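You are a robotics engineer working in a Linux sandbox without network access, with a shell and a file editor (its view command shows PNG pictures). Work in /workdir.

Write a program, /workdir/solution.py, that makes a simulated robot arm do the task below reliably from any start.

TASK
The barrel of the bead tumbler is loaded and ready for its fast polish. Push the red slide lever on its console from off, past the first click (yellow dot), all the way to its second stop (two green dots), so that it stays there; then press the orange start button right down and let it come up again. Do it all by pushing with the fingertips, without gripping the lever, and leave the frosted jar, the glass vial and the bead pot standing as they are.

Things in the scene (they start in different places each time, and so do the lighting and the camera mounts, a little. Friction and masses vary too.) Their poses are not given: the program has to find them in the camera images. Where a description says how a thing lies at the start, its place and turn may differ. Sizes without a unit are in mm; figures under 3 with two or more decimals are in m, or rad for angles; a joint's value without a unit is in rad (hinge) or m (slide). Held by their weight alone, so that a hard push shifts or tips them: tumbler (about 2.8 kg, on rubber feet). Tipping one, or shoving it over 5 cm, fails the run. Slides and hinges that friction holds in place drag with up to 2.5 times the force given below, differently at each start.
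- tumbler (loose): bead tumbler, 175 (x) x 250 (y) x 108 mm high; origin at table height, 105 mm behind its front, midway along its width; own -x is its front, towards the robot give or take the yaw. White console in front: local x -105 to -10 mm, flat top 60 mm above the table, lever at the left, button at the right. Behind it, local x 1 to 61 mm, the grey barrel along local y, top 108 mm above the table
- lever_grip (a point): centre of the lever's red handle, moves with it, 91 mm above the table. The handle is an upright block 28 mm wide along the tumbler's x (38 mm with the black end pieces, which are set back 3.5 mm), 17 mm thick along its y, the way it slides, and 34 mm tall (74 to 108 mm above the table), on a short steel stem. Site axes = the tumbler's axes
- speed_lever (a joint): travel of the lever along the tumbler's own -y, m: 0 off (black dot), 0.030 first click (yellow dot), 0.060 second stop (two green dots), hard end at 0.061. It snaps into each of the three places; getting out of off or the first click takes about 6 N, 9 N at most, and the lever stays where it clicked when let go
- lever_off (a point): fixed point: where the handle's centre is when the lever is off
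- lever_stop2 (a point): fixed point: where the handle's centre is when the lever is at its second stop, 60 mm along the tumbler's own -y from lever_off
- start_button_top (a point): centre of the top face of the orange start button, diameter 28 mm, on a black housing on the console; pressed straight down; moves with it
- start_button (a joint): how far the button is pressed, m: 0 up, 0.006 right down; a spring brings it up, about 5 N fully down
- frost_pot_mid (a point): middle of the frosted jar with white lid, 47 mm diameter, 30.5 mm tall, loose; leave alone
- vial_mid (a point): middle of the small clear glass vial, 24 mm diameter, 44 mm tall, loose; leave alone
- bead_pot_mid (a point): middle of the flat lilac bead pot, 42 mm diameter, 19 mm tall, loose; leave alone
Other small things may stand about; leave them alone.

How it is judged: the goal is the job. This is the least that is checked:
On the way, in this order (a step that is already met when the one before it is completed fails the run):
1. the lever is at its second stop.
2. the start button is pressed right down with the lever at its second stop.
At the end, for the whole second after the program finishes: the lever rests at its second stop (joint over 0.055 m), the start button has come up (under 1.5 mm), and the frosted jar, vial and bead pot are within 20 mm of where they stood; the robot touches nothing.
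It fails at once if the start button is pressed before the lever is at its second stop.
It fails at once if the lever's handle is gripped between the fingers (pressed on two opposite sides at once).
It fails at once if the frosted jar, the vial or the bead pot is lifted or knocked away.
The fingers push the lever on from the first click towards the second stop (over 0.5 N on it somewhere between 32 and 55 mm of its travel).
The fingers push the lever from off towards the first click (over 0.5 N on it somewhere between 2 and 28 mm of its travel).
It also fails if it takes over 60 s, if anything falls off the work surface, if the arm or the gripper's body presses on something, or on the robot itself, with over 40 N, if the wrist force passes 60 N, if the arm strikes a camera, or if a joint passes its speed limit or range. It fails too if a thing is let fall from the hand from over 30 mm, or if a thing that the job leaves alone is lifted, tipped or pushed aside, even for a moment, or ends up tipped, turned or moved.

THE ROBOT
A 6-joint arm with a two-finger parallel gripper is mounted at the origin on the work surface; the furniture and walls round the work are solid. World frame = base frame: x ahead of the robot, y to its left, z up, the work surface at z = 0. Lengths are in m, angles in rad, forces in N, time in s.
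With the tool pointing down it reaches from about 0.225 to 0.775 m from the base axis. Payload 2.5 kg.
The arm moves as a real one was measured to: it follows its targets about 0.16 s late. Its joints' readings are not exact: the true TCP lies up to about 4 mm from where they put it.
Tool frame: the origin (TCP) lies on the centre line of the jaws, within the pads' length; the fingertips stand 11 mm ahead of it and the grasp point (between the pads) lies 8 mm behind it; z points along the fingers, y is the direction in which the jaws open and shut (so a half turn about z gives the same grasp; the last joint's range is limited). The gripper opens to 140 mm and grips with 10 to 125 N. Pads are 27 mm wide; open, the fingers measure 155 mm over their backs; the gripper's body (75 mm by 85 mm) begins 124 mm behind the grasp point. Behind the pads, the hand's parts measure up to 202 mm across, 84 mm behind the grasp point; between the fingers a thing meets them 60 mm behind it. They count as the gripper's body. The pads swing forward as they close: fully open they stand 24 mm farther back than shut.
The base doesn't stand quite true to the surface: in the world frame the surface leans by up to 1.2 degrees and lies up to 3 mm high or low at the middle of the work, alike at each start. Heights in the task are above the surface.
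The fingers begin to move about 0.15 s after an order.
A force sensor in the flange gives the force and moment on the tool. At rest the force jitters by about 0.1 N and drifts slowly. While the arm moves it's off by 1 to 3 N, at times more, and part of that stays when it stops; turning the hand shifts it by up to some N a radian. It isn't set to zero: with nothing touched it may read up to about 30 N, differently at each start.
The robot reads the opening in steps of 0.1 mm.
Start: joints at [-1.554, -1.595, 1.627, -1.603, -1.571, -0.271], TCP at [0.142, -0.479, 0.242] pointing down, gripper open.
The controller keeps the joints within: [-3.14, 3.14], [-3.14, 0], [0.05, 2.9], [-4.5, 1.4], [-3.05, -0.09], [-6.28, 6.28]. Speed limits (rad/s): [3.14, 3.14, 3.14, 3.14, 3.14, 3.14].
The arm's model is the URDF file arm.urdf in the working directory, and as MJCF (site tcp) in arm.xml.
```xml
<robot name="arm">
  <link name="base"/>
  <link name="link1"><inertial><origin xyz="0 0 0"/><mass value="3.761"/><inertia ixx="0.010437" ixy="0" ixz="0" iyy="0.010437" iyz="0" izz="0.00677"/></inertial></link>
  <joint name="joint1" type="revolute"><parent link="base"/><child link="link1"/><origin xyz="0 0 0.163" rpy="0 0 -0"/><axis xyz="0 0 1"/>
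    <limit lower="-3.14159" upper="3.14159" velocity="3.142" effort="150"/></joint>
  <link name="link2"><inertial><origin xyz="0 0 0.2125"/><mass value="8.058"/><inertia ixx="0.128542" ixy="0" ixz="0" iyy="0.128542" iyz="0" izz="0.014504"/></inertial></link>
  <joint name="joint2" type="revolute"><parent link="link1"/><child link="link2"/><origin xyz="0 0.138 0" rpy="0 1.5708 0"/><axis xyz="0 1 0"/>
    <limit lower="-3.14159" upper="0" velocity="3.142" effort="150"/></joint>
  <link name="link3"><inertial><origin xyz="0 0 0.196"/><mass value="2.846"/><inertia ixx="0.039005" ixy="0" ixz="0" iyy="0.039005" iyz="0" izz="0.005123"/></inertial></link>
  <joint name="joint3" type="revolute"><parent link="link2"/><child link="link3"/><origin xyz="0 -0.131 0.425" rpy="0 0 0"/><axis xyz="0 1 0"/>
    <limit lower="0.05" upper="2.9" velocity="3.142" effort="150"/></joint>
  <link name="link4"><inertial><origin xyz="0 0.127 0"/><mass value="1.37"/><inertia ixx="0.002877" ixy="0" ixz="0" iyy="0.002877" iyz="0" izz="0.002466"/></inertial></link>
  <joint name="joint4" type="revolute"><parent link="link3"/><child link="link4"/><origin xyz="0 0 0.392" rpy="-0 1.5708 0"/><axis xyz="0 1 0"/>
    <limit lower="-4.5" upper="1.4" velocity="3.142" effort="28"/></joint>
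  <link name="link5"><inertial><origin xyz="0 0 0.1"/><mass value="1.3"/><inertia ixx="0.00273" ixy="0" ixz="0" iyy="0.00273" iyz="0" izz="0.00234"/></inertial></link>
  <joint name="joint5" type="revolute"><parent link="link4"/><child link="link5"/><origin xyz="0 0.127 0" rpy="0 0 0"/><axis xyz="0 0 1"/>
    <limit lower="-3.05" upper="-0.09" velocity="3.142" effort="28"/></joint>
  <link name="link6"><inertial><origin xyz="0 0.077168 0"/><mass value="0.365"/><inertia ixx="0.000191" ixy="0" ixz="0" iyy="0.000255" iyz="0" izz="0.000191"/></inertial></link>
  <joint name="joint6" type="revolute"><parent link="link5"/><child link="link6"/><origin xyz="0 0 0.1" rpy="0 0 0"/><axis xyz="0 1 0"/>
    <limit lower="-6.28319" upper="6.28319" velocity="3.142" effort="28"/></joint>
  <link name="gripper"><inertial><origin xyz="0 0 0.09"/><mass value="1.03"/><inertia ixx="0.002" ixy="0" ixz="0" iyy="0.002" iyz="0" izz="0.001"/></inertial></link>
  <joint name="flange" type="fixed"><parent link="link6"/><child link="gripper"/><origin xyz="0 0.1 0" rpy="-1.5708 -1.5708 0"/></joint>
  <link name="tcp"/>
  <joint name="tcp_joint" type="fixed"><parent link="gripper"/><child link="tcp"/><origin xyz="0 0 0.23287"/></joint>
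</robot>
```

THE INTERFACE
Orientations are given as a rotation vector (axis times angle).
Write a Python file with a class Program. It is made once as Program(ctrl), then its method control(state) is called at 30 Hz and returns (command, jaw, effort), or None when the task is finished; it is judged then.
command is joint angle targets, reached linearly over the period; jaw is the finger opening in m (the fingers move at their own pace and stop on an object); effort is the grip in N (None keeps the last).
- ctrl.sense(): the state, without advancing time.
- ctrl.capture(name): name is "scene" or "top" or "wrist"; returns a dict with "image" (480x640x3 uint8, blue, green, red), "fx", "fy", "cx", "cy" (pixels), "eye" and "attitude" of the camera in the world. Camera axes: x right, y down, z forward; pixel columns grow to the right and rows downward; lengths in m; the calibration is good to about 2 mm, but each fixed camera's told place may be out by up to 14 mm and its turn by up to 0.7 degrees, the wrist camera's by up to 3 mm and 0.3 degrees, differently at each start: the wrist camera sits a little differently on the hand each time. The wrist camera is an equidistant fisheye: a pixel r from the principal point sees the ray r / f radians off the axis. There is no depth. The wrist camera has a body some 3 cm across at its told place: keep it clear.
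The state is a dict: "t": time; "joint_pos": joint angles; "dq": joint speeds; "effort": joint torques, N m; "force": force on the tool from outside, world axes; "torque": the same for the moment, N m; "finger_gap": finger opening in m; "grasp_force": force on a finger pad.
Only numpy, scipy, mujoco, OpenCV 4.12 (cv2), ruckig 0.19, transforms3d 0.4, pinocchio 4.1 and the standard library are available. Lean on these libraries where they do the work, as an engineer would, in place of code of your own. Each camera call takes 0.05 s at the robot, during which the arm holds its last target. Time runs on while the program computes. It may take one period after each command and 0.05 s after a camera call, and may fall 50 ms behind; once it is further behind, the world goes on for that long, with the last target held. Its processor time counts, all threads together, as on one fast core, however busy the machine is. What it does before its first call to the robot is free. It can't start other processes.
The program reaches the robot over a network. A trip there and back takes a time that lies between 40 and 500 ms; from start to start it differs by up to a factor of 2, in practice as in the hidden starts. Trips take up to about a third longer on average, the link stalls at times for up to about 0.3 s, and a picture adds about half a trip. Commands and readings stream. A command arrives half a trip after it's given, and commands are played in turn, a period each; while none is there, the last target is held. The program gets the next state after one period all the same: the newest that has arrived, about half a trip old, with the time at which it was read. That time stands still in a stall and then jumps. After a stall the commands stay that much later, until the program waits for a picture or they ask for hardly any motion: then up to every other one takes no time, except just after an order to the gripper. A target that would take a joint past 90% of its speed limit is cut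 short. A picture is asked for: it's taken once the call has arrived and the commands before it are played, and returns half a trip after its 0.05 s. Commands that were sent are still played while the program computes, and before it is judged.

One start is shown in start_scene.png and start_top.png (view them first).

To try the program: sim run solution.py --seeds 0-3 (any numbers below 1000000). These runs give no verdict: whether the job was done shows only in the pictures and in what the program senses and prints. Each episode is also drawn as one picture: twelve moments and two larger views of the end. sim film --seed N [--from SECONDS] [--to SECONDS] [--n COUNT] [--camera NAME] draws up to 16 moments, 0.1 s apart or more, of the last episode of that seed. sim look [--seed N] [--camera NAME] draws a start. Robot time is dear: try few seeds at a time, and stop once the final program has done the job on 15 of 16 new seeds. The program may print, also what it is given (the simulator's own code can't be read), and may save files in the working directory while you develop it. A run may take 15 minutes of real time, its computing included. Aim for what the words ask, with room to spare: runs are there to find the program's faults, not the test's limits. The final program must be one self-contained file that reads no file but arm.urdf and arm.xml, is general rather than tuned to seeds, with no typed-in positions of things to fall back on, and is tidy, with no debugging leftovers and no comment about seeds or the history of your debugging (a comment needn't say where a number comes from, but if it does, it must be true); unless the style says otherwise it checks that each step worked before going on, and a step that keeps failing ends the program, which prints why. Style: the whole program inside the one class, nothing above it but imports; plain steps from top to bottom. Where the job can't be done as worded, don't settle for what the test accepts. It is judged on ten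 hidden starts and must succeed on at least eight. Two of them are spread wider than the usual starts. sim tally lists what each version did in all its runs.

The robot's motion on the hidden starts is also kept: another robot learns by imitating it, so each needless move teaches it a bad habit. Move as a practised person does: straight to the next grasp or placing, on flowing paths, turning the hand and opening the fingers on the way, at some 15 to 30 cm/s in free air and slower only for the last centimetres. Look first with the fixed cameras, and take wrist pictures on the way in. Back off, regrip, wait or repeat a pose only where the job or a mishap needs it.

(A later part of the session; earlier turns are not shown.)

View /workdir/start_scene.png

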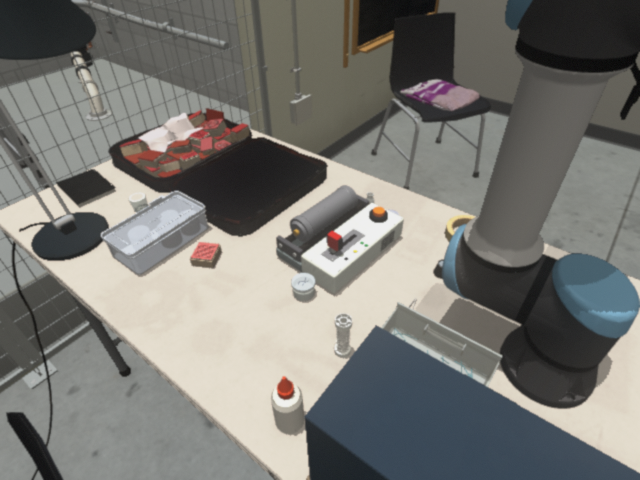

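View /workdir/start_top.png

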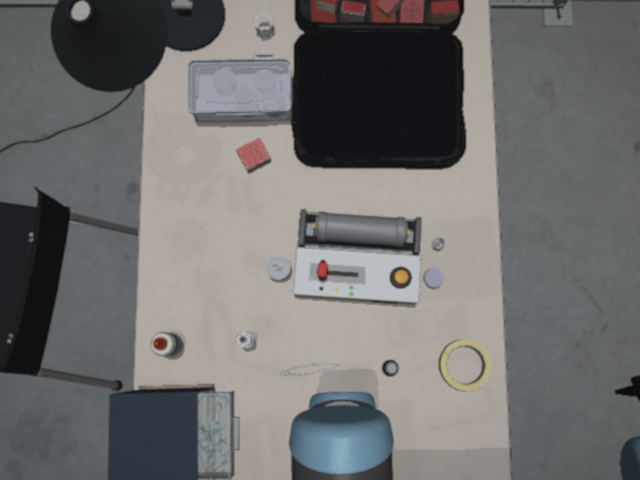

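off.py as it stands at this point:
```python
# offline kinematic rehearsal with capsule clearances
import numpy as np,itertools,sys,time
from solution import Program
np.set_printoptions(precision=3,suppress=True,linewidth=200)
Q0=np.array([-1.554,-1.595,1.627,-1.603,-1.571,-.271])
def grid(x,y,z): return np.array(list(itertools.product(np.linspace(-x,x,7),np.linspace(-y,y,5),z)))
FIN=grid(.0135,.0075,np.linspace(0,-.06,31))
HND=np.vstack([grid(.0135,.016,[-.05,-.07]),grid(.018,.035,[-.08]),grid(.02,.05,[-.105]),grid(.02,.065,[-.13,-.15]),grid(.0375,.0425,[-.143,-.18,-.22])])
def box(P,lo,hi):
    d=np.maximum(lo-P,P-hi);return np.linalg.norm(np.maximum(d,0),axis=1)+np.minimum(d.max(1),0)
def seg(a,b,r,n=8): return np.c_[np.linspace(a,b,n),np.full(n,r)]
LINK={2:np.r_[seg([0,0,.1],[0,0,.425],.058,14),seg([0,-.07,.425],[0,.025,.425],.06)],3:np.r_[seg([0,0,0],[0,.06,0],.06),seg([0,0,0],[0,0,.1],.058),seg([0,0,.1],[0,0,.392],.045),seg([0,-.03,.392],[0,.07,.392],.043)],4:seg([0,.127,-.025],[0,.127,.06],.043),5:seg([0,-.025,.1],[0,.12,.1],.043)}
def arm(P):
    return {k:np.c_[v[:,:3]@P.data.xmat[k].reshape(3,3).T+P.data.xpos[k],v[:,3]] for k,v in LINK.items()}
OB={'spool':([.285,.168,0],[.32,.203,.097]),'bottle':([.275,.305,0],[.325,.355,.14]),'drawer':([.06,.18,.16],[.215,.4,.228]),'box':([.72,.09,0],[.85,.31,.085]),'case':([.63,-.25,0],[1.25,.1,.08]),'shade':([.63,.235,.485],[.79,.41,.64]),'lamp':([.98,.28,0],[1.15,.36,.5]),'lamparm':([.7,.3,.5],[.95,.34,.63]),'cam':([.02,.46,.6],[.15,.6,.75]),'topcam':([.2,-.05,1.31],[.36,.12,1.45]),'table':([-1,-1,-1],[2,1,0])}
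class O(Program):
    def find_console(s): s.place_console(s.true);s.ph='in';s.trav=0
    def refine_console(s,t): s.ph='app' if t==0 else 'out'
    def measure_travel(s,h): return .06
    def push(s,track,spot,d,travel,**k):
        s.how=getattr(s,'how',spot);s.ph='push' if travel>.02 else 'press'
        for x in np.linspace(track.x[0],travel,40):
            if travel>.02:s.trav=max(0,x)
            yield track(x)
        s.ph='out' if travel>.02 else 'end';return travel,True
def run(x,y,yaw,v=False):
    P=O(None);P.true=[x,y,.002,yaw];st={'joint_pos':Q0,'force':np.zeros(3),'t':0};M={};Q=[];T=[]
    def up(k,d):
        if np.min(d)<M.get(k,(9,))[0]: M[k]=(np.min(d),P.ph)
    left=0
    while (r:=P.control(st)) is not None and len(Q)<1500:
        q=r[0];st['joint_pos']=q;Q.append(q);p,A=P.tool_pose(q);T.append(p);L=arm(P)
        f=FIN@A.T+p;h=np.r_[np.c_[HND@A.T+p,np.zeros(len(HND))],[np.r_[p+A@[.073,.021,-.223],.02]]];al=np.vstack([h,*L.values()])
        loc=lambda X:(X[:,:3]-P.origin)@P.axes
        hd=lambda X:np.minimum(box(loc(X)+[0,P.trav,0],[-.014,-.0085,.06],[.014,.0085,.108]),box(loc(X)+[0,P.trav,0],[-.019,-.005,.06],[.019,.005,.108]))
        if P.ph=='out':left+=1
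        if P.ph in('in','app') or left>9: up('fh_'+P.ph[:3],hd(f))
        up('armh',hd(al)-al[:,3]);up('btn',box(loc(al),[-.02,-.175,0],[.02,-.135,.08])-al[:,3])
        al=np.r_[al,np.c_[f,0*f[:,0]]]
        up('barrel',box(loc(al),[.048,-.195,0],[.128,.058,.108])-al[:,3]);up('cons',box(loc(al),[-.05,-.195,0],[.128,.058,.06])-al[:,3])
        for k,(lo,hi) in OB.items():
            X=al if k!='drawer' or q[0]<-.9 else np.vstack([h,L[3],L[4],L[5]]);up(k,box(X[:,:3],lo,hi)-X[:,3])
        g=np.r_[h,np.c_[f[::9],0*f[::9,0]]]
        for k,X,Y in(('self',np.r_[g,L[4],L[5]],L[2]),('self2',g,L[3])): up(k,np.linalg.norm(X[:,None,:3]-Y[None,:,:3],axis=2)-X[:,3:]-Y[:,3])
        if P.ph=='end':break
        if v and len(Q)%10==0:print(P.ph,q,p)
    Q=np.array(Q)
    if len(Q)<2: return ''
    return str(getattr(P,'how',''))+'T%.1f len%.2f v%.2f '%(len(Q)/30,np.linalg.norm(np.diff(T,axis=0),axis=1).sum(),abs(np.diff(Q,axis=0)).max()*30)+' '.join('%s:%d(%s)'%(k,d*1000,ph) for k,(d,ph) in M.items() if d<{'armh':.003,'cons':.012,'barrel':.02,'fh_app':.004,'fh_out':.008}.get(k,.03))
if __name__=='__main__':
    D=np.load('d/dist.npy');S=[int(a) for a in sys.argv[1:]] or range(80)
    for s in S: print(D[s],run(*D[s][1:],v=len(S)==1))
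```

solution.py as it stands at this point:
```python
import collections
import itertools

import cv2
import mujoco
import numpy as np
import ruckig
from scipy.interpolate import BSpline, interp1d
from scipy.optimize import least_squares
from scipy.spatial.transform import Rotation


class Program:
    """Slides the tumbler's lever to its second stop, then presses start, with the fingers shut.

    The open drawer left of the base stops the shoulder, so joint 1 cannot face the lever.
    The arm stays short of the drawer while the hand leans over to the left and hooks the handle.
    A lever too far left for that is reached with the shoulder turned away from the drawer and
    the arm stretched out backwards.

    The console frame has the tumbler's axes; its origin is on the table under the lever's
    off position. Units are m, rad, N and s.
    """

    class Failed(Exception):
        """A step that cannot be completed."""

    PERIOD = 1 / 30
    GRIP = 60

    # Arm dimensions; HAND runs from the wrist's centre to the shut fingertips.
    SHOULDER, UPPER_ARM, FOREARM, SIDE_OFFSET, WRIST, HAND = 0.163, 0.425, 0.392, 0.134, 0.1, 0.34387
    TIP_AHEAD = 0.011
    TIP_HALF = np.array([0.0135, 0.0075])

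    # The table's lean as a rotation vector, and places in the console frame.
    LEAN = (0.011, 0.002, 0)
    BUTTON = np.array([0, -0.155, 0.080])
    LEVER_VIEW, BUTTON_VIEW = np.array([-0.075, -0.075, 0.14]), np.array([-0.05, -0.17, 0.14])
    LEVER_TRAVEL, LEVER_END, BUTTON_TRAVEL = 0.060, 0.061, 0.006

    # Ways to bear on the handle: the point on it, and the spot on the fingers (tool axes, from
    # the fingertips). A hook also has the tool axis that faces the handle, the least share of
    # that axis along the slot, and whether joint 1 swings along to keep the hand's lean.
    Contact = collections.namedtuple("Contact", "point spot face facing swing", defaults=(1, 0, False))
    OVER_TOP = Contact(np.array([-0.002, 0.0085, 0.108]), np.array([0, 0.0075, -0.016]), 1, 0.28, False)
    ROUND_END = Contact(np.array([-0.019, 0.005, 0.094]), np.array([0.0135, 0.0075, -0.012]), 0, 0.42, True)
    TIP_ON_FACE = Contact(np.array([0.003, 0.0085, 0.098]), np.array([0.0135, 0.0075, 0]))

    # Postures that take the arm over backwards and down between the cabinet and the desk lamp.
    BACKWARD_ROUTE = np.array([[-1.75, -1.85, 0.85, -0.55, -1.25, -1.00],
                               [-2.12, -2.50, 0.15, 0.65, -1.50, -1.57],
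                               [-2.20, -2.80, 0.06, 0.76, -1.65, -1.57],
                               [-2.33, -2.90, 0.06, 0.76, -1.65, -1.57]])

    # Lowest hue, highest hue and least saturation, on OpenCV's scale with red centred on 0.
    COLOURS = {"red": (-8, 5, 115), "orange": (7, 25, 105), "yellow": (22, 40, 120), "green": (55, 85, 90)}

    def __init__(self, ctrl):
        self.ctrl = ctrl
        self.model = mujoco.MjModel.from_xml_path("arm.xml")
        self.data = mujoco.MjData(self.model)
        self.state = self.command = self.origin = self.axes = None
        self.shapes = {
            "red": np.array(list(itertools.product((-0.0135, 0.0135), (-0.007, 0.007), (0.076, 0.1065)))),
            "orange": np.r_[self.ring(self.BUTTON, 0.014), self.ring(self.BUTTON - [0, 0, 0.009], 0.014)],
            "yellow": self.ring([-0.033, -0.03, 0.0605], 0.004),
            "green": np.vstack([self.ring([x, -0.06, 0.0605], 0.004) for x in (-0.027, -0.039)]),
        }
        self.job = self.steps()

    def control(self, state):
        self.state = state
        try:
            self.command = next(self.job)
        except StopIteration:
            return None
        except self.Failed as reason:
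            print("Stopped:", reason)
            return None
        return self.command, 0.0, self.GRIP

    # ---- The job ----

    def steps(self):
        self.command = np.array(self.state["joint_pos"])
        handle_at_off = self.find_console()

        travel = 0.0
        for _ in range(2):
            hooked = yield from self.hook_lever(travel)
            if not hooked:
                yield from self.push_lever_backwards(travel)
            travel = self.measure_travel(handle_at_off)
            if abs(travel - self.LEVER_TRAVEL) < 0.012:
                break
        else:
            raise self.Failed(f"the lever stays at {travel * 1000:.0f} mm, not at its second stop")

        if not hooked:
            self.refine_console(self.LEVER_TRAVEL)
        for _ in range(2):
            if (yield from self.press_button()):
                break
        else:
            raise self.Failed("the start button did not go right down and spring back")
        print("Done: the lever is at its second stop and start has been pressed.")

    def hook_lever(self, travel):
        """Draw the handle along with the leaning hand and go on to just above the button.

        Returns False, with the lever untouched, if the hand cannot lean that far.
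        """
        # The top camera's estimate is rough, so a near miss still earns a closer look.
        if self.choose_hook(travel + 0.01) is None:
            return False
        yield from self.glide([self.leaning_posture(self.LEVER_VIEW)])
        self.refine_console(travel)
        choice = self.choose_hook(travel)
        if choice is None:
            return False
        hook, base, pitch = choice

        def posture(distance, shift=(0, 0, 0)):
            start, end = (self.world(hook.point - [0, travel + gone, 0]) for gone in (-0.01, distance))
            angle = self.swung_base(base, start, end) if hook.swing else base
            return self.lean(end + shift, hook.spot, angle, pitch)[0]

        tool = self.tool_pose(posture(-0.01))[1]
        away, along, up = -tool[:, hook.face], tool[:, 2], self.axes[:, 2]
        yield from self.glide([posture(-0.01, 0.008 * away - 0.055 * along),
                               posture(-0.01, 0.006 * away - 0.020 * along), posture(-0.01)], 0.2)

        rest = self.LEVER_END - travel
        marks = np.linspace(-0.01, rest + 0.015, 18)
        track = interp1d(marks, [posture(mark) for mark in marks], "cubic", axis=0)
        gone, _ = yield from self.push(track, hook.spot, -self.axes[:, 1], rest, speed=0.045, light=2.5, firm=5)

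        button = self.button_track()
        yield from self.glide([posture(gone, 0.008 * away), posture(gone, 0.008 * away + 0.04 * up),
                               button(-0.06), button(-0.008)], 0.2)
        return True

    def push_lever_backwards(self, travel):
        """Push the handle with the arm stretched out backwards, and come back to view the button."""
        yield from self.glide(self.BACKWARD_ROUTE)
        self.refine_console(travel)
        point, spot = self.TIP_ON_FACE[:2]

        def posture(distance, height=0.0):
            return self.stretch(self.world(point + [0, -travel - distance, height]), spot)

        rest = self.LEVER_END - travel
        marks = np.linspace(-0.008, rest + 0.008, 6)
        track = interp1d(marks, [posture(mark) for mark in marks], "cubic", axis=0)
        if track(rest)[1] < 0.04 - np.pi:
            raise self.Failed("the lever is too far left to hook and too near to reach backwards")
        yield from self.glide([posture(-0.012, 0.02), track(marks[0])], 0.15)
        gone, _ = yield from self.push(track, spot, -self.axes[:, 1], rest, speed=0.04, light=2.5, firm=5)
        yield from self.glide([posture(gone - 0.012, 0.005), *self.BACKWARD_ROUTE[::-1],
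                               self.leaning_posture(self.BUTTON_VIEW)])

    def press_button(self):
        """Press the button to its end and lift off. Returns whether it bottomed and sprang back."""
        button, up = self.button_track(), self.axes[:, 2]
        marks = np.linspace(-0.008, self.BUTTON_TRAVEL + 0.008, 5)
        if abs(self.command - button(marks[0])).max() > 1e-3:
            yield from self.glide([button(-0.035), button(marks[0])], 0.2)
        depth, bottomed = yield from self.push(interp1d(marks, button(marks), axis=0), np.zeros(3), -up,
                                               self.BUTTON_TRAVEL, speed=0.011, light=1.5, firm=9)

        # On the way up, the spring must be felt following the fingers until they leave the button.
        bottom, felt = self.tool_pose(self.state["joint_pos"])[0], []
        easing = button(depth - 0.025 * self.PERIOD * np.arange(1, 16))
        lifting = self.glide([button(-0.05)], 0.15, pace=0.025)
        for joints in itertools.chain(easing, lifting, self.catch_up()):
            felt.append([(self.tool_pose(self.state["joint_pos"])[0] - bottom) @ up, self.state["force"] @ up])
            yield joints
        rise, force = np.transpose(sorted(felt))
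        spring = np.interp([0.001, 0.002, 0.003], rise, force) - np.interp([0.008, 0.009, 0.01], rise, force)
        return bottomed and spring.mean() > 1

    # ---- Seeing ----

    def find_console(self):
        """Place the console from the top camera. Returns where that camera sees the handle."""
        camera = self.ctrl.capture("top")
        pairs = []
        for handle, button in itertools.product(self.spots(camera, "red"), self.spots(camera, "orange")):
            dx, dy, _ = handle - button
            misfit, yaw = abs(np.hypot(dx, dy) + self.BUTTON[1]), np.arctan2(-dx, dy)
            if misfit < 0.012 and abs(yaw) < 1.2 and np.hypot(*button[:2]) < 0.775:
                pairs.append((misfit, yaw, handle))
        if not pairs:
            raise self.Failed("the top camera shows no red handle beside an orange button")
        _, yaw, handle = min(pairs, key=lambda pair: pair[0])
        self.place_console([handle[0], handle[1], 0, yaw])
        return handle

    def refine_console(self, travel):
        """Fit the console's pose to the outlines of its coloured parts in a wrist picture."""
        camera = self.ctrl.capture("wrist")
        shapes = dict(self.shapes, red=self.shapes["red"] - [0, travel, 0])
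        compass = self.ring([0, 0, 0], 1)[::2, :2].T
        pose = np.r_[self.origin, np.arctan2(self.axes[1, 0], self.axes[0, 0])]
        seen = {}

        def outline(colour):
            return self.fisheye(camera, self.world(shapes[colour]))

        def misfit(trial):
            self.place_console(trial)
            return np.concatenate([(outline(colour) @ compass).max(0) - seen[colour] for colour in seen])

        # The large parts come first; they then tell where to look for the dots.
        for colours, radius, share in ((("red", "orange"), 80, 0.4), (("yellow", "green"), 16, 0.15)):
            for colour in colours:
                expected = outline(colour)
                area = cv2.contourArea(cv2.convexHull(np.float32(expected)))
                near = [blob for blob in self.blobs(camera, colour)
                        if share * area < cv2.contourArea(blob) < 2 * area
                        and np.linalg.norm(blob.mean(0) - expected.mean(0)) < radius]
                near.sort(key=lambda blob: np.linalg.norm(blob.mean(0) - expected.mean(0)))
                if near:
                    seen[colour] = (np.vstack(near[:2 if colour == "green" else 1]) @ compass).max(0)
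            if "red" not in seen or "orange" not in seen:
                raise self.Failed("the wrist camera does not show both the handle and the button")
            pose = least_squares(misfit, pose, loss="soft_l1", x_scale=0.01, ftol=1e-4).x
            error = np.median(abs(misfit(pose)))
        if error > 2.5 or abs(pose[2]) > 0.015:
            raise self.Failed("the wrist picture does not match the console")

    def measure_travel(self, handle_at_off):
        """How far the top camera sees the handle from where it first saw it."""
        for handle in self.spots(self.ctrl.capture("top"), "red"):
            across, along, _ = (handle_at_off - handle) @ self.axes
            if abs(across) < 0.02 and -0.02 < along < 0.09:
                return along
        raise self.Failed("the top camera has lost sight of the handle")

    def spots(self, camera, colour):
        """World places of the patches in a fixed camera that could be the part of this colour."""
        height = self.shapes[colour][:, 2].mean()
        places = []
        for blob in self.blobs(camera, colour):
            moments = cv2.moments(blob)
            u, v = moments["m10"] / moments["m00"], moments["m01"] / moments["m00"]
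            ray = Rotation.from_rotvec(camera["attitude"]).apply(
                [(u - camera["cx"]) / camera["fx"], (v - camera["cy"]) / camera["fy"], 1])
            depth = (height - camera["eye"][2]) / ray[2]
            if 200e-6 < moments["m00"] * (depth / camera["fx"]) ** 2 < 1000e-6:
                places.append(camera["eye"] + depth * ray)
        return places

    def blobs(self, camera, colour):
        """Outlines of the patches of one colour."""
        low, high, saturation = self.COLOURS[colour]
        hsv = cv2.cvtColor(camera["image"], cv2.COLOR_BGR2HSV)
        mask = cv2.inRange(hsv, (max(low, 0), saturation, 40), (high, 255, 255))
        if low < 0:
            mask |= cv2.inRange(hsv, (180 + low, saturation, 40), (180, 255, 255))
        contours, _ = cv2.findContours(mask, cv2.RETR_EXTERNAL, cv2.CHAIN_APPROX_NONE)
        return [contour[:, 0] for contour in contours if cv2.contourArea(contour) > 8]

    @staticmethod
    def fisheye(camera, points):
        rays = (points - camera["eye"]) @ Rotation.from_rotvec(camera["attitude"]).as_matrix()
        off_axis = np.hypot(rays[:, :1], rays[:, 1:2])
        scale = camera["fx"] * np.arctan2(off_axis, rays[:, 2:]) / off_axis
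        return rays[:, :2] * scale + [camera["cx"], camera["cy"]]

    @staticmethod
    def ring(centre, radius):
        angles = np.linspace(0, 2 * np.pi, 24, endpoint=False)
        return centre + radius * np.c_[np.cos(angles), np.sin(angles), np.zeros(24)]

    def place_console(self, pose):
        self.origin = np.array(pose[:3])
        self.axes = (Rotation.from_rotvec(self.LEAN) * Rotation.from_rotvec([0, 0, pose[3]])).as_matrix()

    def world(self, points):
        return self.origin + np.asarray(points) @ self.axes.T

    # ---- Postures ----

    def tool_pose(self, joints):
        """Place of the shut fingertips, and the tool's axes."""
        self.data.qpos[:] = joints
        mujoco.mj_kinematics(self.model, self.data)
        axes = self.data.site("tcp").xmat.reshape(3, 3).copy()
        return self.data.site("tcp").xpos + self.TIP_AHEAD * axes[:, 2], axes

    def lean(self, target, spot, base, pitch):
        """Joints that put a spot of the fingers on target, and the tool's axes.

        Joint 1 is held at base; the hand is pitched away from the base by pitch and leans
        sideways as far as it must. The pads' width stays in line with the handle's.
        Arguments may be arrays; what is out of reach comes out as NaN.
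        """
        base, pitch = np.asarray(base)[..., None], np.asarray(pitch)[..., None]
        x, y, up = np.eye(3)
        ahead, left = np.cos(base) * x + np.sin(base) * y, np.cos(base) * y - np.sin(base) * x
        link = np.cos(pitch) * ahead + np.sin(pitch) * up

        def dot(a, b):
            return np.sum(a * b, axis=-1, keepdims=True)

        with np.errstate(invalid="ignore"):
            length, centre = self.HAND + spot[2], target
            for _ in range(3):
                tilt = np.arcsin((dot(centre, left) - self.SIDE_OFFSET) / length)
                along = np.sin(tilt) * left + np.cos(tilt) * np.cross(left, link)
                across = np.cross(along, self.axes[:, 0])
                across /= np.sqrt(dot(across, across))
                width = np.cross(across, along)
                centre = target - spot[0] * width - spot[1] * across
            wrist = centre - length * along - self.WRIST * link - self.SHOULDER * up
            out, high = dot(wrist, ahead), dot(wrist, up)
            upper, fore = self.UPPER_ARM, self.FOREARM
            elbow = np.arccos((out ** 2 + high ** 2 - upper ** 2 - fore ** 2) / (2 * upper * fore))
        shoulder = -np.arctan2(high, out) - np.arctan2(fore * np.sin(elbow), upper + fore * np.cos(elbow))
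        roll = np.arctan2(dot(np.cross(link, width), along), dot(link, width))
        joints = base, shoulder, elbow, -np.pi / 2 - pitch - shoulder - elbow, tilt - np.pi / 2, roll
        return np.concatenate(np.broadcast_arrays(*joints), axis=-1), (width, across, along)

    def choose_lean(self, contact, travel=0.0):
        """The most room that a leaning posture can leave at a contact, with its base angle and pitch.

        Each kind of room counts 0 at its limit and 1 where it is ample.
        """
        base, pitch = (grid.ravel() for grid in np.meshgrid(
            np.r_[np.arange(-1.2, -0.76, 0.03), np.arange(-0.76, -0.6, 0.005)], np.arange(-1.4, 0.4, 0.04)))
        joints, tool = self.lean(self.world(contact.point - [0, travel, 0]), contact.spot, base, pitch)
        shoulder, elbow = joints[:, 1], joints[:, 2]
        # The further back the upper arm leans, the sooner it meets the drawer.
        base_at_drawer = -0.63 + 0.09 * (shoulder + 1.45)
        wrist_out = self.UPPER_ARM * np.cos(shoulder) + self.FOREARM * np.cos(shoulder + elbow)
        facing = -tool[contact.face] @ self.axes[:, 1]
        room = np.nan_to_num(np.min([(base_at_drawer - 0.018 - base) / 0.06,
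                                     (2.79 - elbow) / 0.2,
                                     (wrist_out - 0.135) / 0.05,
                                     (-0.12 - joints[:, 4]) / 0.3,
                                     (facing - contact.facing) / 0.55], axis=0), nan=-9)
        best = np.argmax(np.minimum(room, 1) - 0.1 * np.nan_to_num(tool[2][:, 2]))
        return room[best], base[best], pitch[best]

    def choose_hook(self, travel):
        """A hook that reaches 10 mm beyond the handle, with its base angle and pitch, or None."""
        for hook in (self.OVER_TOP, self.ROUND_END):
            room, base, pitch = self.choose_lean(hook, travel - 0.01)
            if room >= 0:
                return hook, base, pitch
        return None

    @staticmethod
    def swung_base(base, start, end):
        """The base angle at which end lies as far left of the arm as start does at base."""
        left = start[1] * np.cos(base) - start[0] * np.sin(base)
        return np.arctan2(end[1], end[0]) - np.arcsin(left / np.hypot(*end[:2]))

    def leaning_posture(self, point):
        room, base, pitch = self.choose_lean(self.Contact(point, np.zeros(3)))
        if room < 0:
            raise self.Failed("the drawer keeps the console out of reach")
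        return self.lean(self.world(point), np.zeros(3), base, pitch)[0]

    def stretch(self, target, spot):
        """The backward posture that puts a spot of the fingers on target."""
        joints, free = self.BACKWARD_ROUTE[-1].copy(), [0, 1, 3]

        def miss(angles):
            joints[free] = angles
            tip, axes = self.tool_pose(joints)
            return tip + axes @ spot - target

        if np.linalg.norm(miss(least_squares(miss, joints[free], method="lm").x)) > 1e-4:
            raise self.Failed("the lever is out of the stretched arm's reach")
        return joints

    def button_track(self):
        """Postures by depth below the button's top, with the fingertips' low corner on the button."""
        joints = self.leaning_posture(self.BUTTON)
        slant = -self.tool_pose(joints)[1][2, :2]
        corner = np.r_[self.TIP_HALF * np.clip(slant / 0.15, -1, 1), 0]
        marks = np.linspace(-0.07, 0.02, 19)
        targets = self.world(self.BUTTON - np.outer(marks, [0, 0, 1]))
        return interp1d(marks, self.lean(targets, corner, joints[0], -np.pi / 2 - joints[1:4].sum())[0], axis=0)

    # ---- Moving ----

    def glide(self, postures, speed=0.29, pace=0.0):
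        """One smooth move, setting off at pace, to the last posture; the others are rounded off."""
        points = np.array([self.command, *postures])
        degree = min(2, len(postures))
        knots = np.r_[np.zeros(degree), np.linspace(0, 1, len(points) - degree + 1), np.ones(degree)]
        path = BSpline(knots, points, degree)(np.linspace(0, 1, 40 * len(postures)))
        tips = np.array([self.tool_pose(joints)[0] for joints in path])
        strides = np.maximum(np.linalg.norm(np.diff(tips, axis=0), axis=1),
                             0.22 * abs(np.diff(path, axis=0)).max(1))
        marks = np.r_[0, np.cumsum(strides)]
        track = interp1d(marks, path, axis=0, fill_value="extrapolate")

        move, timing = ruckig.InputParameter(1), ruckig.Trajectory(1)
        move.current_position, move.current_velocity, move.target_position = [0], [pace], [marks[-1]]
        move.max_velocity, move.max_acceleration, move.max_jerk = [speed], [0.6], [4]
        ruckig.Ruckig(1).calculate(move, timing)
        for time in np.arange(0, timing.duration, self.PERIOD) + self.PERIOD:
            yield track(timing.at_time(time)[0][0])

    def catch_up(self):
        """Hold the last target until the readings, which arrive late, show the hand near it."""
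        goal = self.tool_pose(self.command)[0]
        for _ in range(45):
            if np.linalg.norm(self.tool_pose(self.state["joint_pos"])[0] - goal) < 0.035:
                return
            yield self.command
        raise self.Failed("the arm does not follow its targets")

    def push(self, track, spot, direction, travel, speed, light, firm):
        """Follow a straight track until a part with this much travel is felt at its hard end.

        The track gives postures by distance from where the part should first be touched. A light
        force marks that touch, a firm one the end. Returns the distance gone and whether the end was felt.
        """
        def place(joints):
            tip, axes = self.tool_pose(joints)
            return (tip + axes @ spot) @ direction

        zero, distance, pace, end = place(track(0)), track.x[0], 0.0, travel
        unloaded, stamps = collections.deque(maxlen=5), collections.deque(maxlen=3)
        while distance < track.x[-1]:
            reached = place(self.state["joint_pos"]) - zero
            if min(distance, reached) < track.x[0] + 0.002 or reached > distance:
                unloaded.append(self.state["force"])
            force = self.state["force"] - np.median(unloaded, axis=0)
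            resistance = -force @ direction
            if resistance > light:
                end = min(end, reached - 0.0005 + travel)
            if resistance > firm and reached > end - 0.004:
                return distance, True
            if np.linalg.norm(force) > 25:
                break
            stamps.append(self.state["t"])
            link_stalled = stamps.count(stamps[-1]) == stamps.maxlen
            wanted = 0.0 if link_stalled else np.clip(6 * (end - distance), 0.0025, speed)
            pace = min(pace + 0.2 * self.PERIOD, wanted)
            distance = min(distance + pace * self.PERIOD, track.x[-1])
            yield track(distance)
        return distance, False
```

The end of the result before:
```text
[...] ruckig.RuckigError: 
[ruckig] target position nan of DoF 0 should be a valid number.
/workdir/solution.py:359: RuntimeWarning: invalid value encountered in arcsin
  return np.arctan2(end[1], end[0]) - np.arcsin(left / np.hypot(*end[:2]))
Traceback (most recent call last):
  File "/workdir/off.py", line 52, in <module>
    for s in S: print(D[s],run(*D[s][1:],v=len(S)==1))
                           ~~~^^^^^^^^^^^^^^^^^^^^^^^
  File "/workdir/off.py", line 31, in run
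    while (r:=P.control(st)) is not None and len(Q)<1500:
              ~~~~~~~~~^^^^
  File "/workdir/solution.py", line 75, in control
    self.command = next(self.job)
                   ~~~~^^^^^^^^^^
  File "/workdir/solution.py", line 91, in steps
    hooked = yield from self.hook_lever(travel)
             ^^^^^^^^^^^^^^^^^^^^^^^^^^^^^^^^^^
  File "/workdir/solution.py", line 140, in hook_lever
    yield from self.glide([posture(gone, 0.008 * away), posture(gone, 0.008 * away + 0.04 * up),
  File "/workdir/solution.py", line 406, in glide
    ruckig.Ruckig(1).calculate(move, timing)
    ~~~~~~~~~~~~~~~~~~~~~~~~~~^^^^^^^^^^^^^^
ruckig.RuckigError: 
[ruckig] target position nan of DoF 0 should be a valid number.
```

```bash
cd /workdir; cat > opt.py <<'E'
from off import *
import off,mujoco
from scipy.interpolate import BSpline
from multiprocessing import Pool
D=np.load('d/dist.npy');P=O(None);SE=(5,13,19,32,47,40,12)
HH=np.r_[np.c_[HND[::3],np.zeros(len(HND[::3]))],np.c_[FIN[::31*2],np.zeros(len(FIN[::62]))],[[.073,.021,-.223,.022]]]
def cyl(X,c,r,z0,z1):
    d=np.c_[np.hypot(X[:,0]-c[0],X[:,1]-c[1])-r,np.maximum(z0-X[:,2],X[:,2]-z1)];return np.linalg.norm(np.maximum(d,0),axis=1)+np.minimum(d.max(1),0)
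def clear(q,tr=None,tip=False):
    p,A=P.tool_pose(q);L=arm(P);h=np.c_[HH[:,:3]@A.T+p,HH[:,3]];al=np.vstack([*L.values(),h]);X,r=al[:,:3],al[:,3]
    c={'drawer':box(X,*OB['drawer'])-r,'shade':cyl(X,(.71,.32),.085,.487,.64)-r,'bottle':np.minimum(cyl(X,(.30,.34),.03,0,.1),cyl(X,(.30,.34),.015,0,.135))-r,'spool':box(X,*OB['spool'])-r,'cam':box(X,*OB['cam'])-r-.03}
    Y=np.r_[L[2][8:],L[3]];c['self']=np.linalg.norm(h[:,None,:3]-Y[None,:,:3],axis=2)-h[:,3:]-Y[:,3]
    if tr is not None:
        loc=(X-P.origin)@P.axes;c['handle']=(box(loc+[0,tr,0],[-.019,-.0085,0],[.019,.0085,.108])-r)[:-len(h)]
    else: c['low']=h[:,2]-.115
    return {k:v.min() for k,v in c.items()}
def spl(pts,n):
    k=np.r_[0,0,np.linspace(0,1,len(pts)-1),1,1];return BSpline(k,np.array(pts),2)(np.linspace(0,1,n))
def route(x):
    return np.array([x[0:6],[*x[6:11],-1.57],[x[11],x[12],.06,x[13],x[14],-1.57],[x[15],x[16],.06,x[17],x[18],-1.57]])
def cost(x,v=False):
    Q=spl([Q0,*route(x)],60);C=[clear(q) for q in Q];T=np.array([P.tool_pose(q)[0] for q in Q])
    ln=np.linalg.norm(np.diff(T,axis=0),axis=1).sum();m={k:min(c[k] for c in C) for k in C[0]}
    if v:print(route(x).round(2),ln,T[-1],{k:int(1000*d) for k,d in m.items()})
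    return sum(np.exp(-(d-.03)/.008) for d in m.values())+2*ln+.3*abs(np.diff(Q,axis=0)).sum()+15*np.linalg.norm(T[-1]-[.42,.325,.15])+100*max(0,.06-Q[:,2].min())
def search(seed):
    rng=np.random.default_rng(seed);x=np.array([-1.75,-1.85,.85,-.55,-1.05,-1,-2.12,-2.5,.15,.65,-1.1,-2.2,-2.8,.76,-1.6,-2.33,-2.9,.76,-1.65]);c=cost(x)
    for i in range(1800):
        y=x+rng.normal(size=19)*rng.choice([.1,.03,.01])*(rng.random(19)<.25);d=cost(y)
        if d<c:x,c=y,d
    return c,x
if __name__=='__main__':
  for s in SE:
    P.place_console([*D[s][1:3],.002,D[s][3]])
    for tr,hh in((-.01,.01),(.025,0),(.062,0)):
      T=P.world(P.TIP_ON_FACE.point+[0,-tr,hh]);o=[]
      for j5 in(-1.9,-1.8,-1.72,-1.64,-1.55):
        P.BACKWARD_ROUTE[-1,4]=j5;c=clear(P.stretch(T,P.TIP_ON_FACE.spot),max(tr,0));k=min(c,key=c.get);o.append('%7s %3d'%(k,c[k]*1000))
      print('%2d r%.3f az%.0f'%(s,np.hypot(*T[:2]),np.degrees(np.arctan2(T[1],T[0]))),*o)
  for c,x in Pool(4).map(search,range(4)): print(c);cost(x,1)
E
OMP_NUM_THREADS=1 OPENBLAS_NUM_THREADS=1 python3 opt.py
```

```text
 5 r0.550 az35    self   2   shade  14   shade  29  drawer  15  drawer  -3
 5 r0.522 az32    self -10    self   6    self  19  drawer  22  drawer   4
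 5 r0.495 az29    self -17    self   2    self  16  bottle   4  bottle -21
13 r0.556 az30    self   6   shade   6   shade   4   shade  17  drawer  19
13 r0.536 az27    self  -4    self  12    self  24    self  37  drawer  30
13 r0.517 az24    self -11    self   4    self  17    self  32  bottle  30
19 r0.542 az37    self  -1    self  14  drawer  18  drawer   3  drawer -16
19 r0.526 az33    self  -9    self   7    self  20  drawer  17  drawer   0
19 r0.510 az30    self -13    self   2    self  16  bottle  25  bottle   6
32 r0.572 az27   shade   5   shade  -4   shade  -7   shade  -6   shade  12
32 r0.547 az25    self   1    self  18   shade  24   shade  26   shade  36
32 r0.522 az22    self -10    self   5    self  19    self  33  bottle  45
47 r0.514 az33    self -12    self   3    self  16  drawer  15  drawer  -3
47 r0.505 az30    self -15    self   2    self  15  bottle  18  bottle  -2
47 r0.498 az26    self -17    self   2    self  16  bottle  26  bottle  -3
40 r0.555 az18    self   5    self  22   shade  11   shade   6   shade  14
40 r0.531 az15    self  -6    self  10    self  22    self  36    self  48
40 r0.508 az12    self -14    self   2    self  16    self  31  handle  31
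12 r0.534 az33    self  -5    self  10    self  23  drawer  18  drawer   0
12 r0.515 az30    self -11    self   3    self  17  bottle  29  bottle  11
12 r0.496 az26    self -17    self   2    self  16  bottle  18  bottle -12
5.70783243458359
[[-2.04 -2.46  1.67 -0.26 -1.11 -1.42]
 [-2.28 -2.63  0.83  0.57 -1.16 -1.57]
 [-2.27 -2.67  0.06  0.62 -1.43 -1.57]
 [-2.29 -2.76  0.06  0.82 -1.6  -1.57]] 1.1121253215002829 [0.454 0.333 0.192] {'drawer': 45, 'shade': 62, 'bottle': 131, 'spool': 123, 'cam': 76, 'self': 51, 'low': 74}
5.778709655296484
[[-1.87 -2.27  1.59 -0.18 -1.08 -1.26]
 [-2.28 -2.52  0.54  0.59 -1.19 -1.57]
 [-2.28 -2.58  0.06  0.63 -1.47 -1.57]
 [-2.29 -2.76  0.06  0.81 -1.61 -1.57]] 1.144920754455004 [0.45  0.334 0.193] {'drawer': 44, 'shade': 64, 'bottle': 130, 'spool': 123, 'cam': 71, 'self': 49, 'low': 74}
5.694740094403853
[[-2.04 -2.5   1.65 -0.34 -1.2  -1.33]
 [-2.28 -2.69  0.79  0.43 -1.1  -1.57]
 [-2.27 -2.69  0.06  0.72 -1.5  -1.57]
 [-2.28 -2.76  0.06  0.81 -1.61 -1.57]] 1.1039059083735432 [0.45  0.334 0.192] {'drawer': 44, 'shade': 65, 'bottle': 130, 'spool': 122, 'cam': 67, 'self': 50, 'low': 74}
5.802004185025948
[[-1.81 -2.26  1.52 -0.33 -1.17 -0.81]
 [-2.28 -2.48  0.39  0.5  -1.11 -1.57]
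 [-2.29 -2.64  0.06  0.8  -1.6  -1.57]
 [-2.29 -2.76  0.06  0.82 -1.61 -1.57]] 1.1571739197242426 [0.453 0.333 0.193] {'drawer': 46, 'shade': 61, 'bottle': 132, 'spool': 124, 'cam': 65, 'self': 50, 'low': 75}
```

```bash
cd /workdir; python3 - <<'E'
s=open('solution.py').read()
def between(a,b,new):
    global s
    i=s.index(a);j=s.index(b,i) if b else len(s);s=s[:i]+new+s[j:]
between('    # Ways to bear','    # Lowest hue','''    # Ways to bear on the handle: the point on it, and the spot on the fingers (tool axes, from
    # the fingertips). A hook also names the tool axis that faces the handle, and how much of
    # that axis must lie along the slot.
    Contact = collections.namedtuple("Contact", "point spot face facing", defaults=(1, 0))
    OVER_TOP = Contact(np.array([-0.002, 0.0085, 0.108]), np.array([0, 0.0075, -0.016]), 1, 0.28)
    ROUND_END = Contact(np.array([-0.019, 0.005, 0.094]), np.array([0.0135, 0.0075, -0.012]), 0, 0.42)
    TIP_ON_FACE = Contact(np.array([0, 0.0085, 0.095]), np.array([0.0135, 0.0075, 0]))

    # Postures that take the arm over backwards and down between the cabinet and the desk lamp.
    BACKWARD_ROUTE = np.array([[-1.95, -2.35, 1.60, -0.25, -1.10, -1.30],
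                               [-2.28, -2.58, 0.68, 0.57, -1.16, -1.57],
                               [-2.27, -2.72, 0.06, 0.78, -1.55, -1.57],
                               [-2.31, -2.88, 0.06, 0.77, -1.66, -1.57],
                               [-2.37, -2.93, 0.06, 0.72, -1.72, -1.57]])

''')
between('        hook, base, pitch = choice','        tool = self.tool_pose(posture(-0.01))','''        hook, first = choice
        last, rest = self.choose_lean(hook, self.LEVER_END)[1], self.LEVER_END - travel

        def posture(distance, shift=(0, 0, 0)):
            angles = first + (last - first) * (distance + 0.01) / (rest + 0.01)
            return self.lean(self.world(hook.point - [0, travel + distance, 0]) + shift, hook.spot, *angles)[0]

''')
s=s.replace('''        rest = self.LEVER_END - travel
        marks = np.linspace(-0.01,''','''        marks = np.linspace(-0.01,''')
between('    @staticmethod\n    def swung_base','    def leaning_posture','')
s=s.replace("return room[best], base[best], pitch[best]","return room[best], np.array([base[best], pitch[best]])").replace("room, base, pitch = self","room, angles = self").replace("return hook, base, pitch","return hook, angles").replace("np.zeros(3), base, pitch)[0]","np.zeros(3), *angles)[0]")
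s=s.replace('''        point, spot = self.TIP_ON_FACE[:2]
''','''        point, spot = self.TIP_ON_FACE[:2]
        # Far out the wrist rises towards the lamp, close in the elbow sinks towards the tumbler.
        aside = np.clip(0.53 - np.hypot(*self.origin[:2]), -0.005, 0.005)
''').replace("point + [0, -travel - distance, height]","point + [aside, -travel - distance, height]").replace("posture(-0.012, 0.02)","posture(-0.018, 0.005)")
open('solution.py','w').write(s)
o=open('off.py').read()
o=o.replace("        g=np.r_[h,","        up('shadeC',cyl(al,(.71,.32),.085,.487,.64)-al[:,3])\n        if -.9<q[0]: up('j1',-.63+.09*(q[1]+1.45)-q[0]);up('wout',.425*np.cos(q[1])+.392*np.cos(q[1]+q[2])-.11);up('j5',-.09-q[4])\n        g=np.r_[h,").replace("def seg(","def cyl(X,c,r,z0,z1):\n    d=np.c_[np.hypot(X[:,0]-c[0],X[:,1]-c[1])-r,np.maximum(z0-X[:,2],X[:,2]-z1)];return np.linalg.norm(np.maximum(d,0),axis=1)+np.minimum(d.max(1),0)\ndef seg(").replace("q[0]<-.9","q[0]<-1.3").replace("{'armh'","{'shade':-1,'armh'")
open('off.py','w').write(o)
E
export OMP_NUM_THREADS=1; python3 off.py 0 6 2 7 8 55 49 61 5 12 13 15 19 21 32 40 47 65; python3 off.py 55; python3 off.py 19
```

```text
[ 0.     0.421  0.072 -0.042] [ 0.     0.007 -0.016]T7.9 len0.97 v0.74 
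[6.    0.459 0.148 0.061] [ 0.     0.007 -0.016]T8.3 len1.05 v0.91 
[ 2.     0.495  0.165 -0.019] [ 0.     0.007 -0.016]T9.3 len1.09 v0.91 j1:-15(app) fh_app:3(app)
[7.    0.458 0.201 0.122] [ 0.     0.007 -0.016]T8.8 len1.10 v0.91 btn:28(press) self:22(app) j1:-8(app) fh_app:2(app)
[8.    0.414 0.249 0.233] [ 0.013  0.007 -0.012]T9.0 len1.12 v0.91 btn:26(press) spool:0(app) fh_out:5(out)
[55.     0.433  0.237 -0.063] [ 0.013  0.007 -0.012]T9.1 len1.13 v0.91 btn:19(app) cons:3(app) spool:-1(app) fh_out:6(out)
[49.     0.441  0.217  0.281] [ 0.     0.007 -0.016]T8.7 len1.11 v0.91 btn:27(press) self:21(app) j1:4(app) wout:28(app) fh_app:2(app)
[61.     0.35   0.26   0.387] [ 0.     0.007 -0.016]T8.4 len1.12 v0.88 btn:27(press) spool:-9(app) bottle:10(push) j1:23(app) fh_app:3(app)
[ 5.     0.444  0.296 -0.305] [0.013 0.007 0.   ]T13.5 len2.48 v1.24 fh_in:11(in) btn:29(press) barrel:3(push) bottle:-5(push) drawer:22(out) shadeC:26(in) self2:15(push)
[12.     0.443  0.275 -0.045] [0.013 0.007 0.   ]T13.6 len2.51 v1.26 fh_in:20(in) btn:27(press) barrel:3(push) bottle:18(push) drawer:22(out) shadeC:26(in) self2:15(push)
[13.     0.474  0.265 -0.092] [0.013 0.007 0.   ]T13.8 len2.55 v1.27 btn:27(press) barrel:13(push) drawer:22(out) shadeC:19(app) self2:16(push)
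[15.     0.44   0.302 -0.156] [0.013 0.007 0.   ]T13.6 len2.49 v1.25 fh_in:11(in) btn:28(press) barrel:7(push) bottle:1(push) drawer:20(app) shadeC:26(in) self2:15(push) fh_app:2(app)
[19.     0.434  0.305  0.123] [0.013 0.007 0.   ]T13.7 len2.52 v1.27 fh_in:11(in) btn:23(press) barrel:7(push) bottle:17(push) drawer:15(app) shadeC:26(in) self2:16(push) fh_app:1(app)
[21.     0.479  0.197 -0.263] [0.013 0.007 0.   ]T14.2 len2.64 v1.26 barrel:0(push) drawer:22(out) shadeC:17(app) self2:15(push)
[32.     0.499  0.247 -0.35 ] [0.013 0.007 0.   ]T14.0 len2.58 v1.27 drawer:22(out) shadeC:6(app) self2:17(push)
[40.     0.517  0.157 -0.437] [0.013 0.007 0.   ]T17.3 len3.29 v1.27 barrel:12(push) drawer:22(out) shadeC:12(app) self2:15(out)
[47.     0.431  0.266  0.294] [0.013 0.007 0.   ]T16.5 len3.14 v1.28 btn:24(press) barrel:4(push) bottle:17(push) drawer:23(out) shadeC:26(app) self2:15(push)
[65.     0.473  0.257 -0.233] [0.013 0.007 0.   ]T13.8 len2.54 v1.27 btn:29(press) barrel:11(push) drawer:23(out) shadeC:18(app) self2:15(push)
in [-1.534 -1.605  1.645 -1.597 -1.552 -0.286] [ 0.158 -0.467  0.227]
in [-1.454 -1.645  1.719 -1.574 -1.479 -0.345] [ 0.215 -0.413  0.209]
in [-1.356 -1.693  1.808 -1.546 -1.389 -0.416] [ 0.275 -0.339  0.191]
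in [-1.256 -1.743  1.9   -1.518 -1.297 -0.49 ] [ 0.322 -0.256  0.176]
in [-1.153 -1.794  1.994 -1.488 -1.202 -0.566] [ 0.356 -0.167  0.164]
in [-1.047 -1.847  2.092 -1.458 -1.104 -0.644] [ 0.376 -0.072  0.154]
in [-0.936 -1.902  2.193 -1.426 -1.002 -0.725] [0.379 0.024 0.148]
in [-0.823 -1.958  2.297 -1.394 -0.897 -0.809] [0.367 0.117 0.143]
in [-0.763 -1.988  2.352 -1.377 -0.842 -0.853] [0.354 0.163 0.141]
app [-0.759 -1.975  2.355 -1.374 -0.834 -0.866] [0.354 0.167 0.14 ]
app [-0.743 -1.754  2.371 -1.34  -0.746 -1.046] [0.36  0.194 0.125]
app [-0.721 -1.462  2.447 -1.33  -0.555 -1.295] [0.376 0.237 0.103]
app [-0.72  -1.499  2.681 -1.513 -0.26  -1.281] [0.404 0.266 0.101]
app [-0.72  -1.509  2.763 -1.585 -0.156 -1.269] [0.41  0.27  0.103]
push [-0.782 -1.535  2.754 -1.525 -0.215 -1.304] [0.409 0.256 0.102]
push [-0.858 -1.557  2.749 -1.467 -0.279 -1.346] [0.409 0.238 0.102]
push [-0.935 -1.569  2.746 -1.421 -0.337 -1.385] [0.408 0.22  0.102]
push [-1.012 -1.573  2.745 -1.385 -0.391 -1.421] [0.407 0.202 0.101]
out [-1.02  -1.623  2.728 -1.316 -0.422 -1.427] [0.401 0.203 0.11 ]
out [-0.957 -1.817  2.609 -1.296 -0.528 -1.235] [0.392 0.192 0.125]
out [-0.858 -1.91   2.478 -1.535 -0.688 -0.932] [0.399 0.15  0.116]
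out [-0.772 -1.955  2.408 -1.826 -0.827 -0.666] [0.429 0.095 0.118]
out [-0.755 -1.926  2.448 -1.972 -0.854 -0.615] [0.436 0.084 0.097]
press [-0.755 -1.922  2.453 -1.981 -0.854 -0.615] [0.436 0.084 0.094]
press [-0.755 -1.915  2.459 -1.995 -0.854 -0.615] [0.436 0.084 0.091]
press [-0.755 -1.908  2.466 -2.009 -0.853 -0.615] [0.436 0.084 0.087]
press [-0.755 -1.901  2.473 -2.023 -0.853 -0.615] [0.436 0.084 0.084]
[55.     0.433  0.237 -0.063] [ 0.013  0.007 -0.012]T9.1 len1.13 v0.91 btn:19(app) cons:3(app) spool:-1(app) fh_out:6(out)
in [-1.57  -1.625  1.626 -1.549 -1.552 -0.312] [ 0.141 -0.461  0.241]
in [-1.631 -1.74   1.617 -1.341 -1.482 -0.469] [ 0.141 -0.39   0.279]
in [-1.704 -1.873  1.599 -1.096 -1.402 -0.649] [ 0.153 -0.304  0.323]
in [-1.778 -2.003  1.568 -0.852 -1.326 -0.825] [ 0.176 -0.221  0.366]
in [-1.854 -2.13   1.522 -0.605 -1.256 -0.996] [ 0.21  -0.14   0.406]
in [-1.934 -2.253  1.452 -0.355 -1.194 -1.161] [ 0.255 -0.062  0.441]
in [-2.019 -2.368  1.342 -0.102 -1.146 -1.313] [0.311 0.011 0.469]
in [-2.112 -2.463  1.148  0.152 -1.13  -1.432] [0.376 0.081 0.484]
in [-2.201 -2.532  0.869  0.385 -1.164 -1.506] [0.442 0.148 0.465]
in [-2.257 -2.595  0.608  0.563 -1.238 -1.553] [0.488 0.207 0.406]
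in [-2.275 -2.651  0.367  0.676 -1.357 -1.57 ] [0.494 0.261 0.328]
in [-2.275 -2.714  0.156  0.746 -1.5   -1.57 ] [0.467 0.305 0.246]
in [-2.303 -2.839  0.06   0.77  -1.633 -1.57 ] [0.442 0.323 0.161]
in [-2.368 -2.928  0.06   0.722 -1.718 -1.57 ] [0.433 0.306 0.128]
app [-2.363 -2.931  0.06   0.729 -1.72  -1.57 ] [0.432 0.31  0.125]
app [-2.321 -2.951  0.06   0.784 -1.72  -1.57 ] [0.427 0.337 0.1  ]
push [-2.328 -2.964  0.06   0.776 -1.72  -1.57 ] [0.427 0.332 0.095]
push [-2.354 -2.981  0.06   0.743 -1.72  -1.57 ] [0.43  0.314 0.094]
push [-2.382 -3.     0.06   0.711 -1.72  -1.57 ] [0.432 0.296 0.094]
push [-2.41  -3.019  0.06   0.679 -1.72  -1.57 ] [0.435 0.279 0.093]
out [-2.43  -3.032  0.06   0.658 -1.72  -1.57 ] [0.437 0.267 0.093]
out [-2.383 -2.957  0.06   0.705 -1.719 -1.57 ] [0.434 0.297 0.117]
out [-2.284 -2.773  0.069  0.774 -1.582 -1.57 ] [0.45  0.321 0.195]
out [-2.274 -2.684  0.24   0.719 -1.44  -1.57 ] [0.48  0.289 0.281]
out [-2.273 -2.628  0.466  0.637 -1.301 -1.567] [0.498 0.239 0.362]
out [-2.238 -2.569  0.716  0.495 -1.202 -1.537] [0.473 0.183 0.435]
out [-2.167 -2.504  0.985  0.293 -1.145 -1.478] [0.415 0.12  0.479]
out [-2.052 -2.43   1.27   0.032 -1.117 -1.393] [0.348 0.052 0.478]
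out [-1.807 -2.331  1.571 -0.339 -1.06  -1.272] [ 0.307 -0.016  0.428]
out [-1.495 -2.225  1.848 -0.746 -0.985 -1.14 ] [ 0.329 -0.047  0.343]
out [-1.221 -2.138  2.058 -1.083 -0.917 -1.031] [ 0.372 -0.019  0.263]
out [-0.985 -2.066  2.224 -1.363 -0.858 -0.94 ] [0.402 0.044 0.196]
out [-0.805 -2.013  2.345 -1.574 -0.813 -0.872] [0.407 0.111 0.151]
out [-0.76  -1.999  2.374 -1.625 -0.802 -0.855] [0.406 0.129 0.14 ]
out [-0.756 -1.965  2.401 -1.695 -0.754 -0.83 ] [0.42  0.132 0.135]
out [-0.742 -1.822  2.508 -1.972 -0.592 -0.743] [0.46  0.147 0.114]
out [-0.74  -1.761  2.548 -2.077 -0.564 -0.728] [0.465 0.151 0.099]
press [-0.74  -1.753  2.552 -2.09  -0.563 -0.728] [0.465 0.151 0.096]
press [-0.74  -1.742  2.557 -2.106 -0.563 -0.728] [0.465 0.151 0.092]
press [-0.74  -1.73   2.563 -2.123 -0.563 -0.728] [0.465 0.151 0.089]
press [-0.74  -1.719  2.568 -2.14  -0.563 -0.728] [0.465 0.151 0.085]
[19.     0.434  0.305  0.123] [0.013 0.007 0.   ]T13.7 len2.52 v1.27 fh_in:11(in) btn:23(press) barrel:7(push) bottle:17(push) drawer:15(app) shadeC:26(in) self2:16(push) fh_app:1(app)
```

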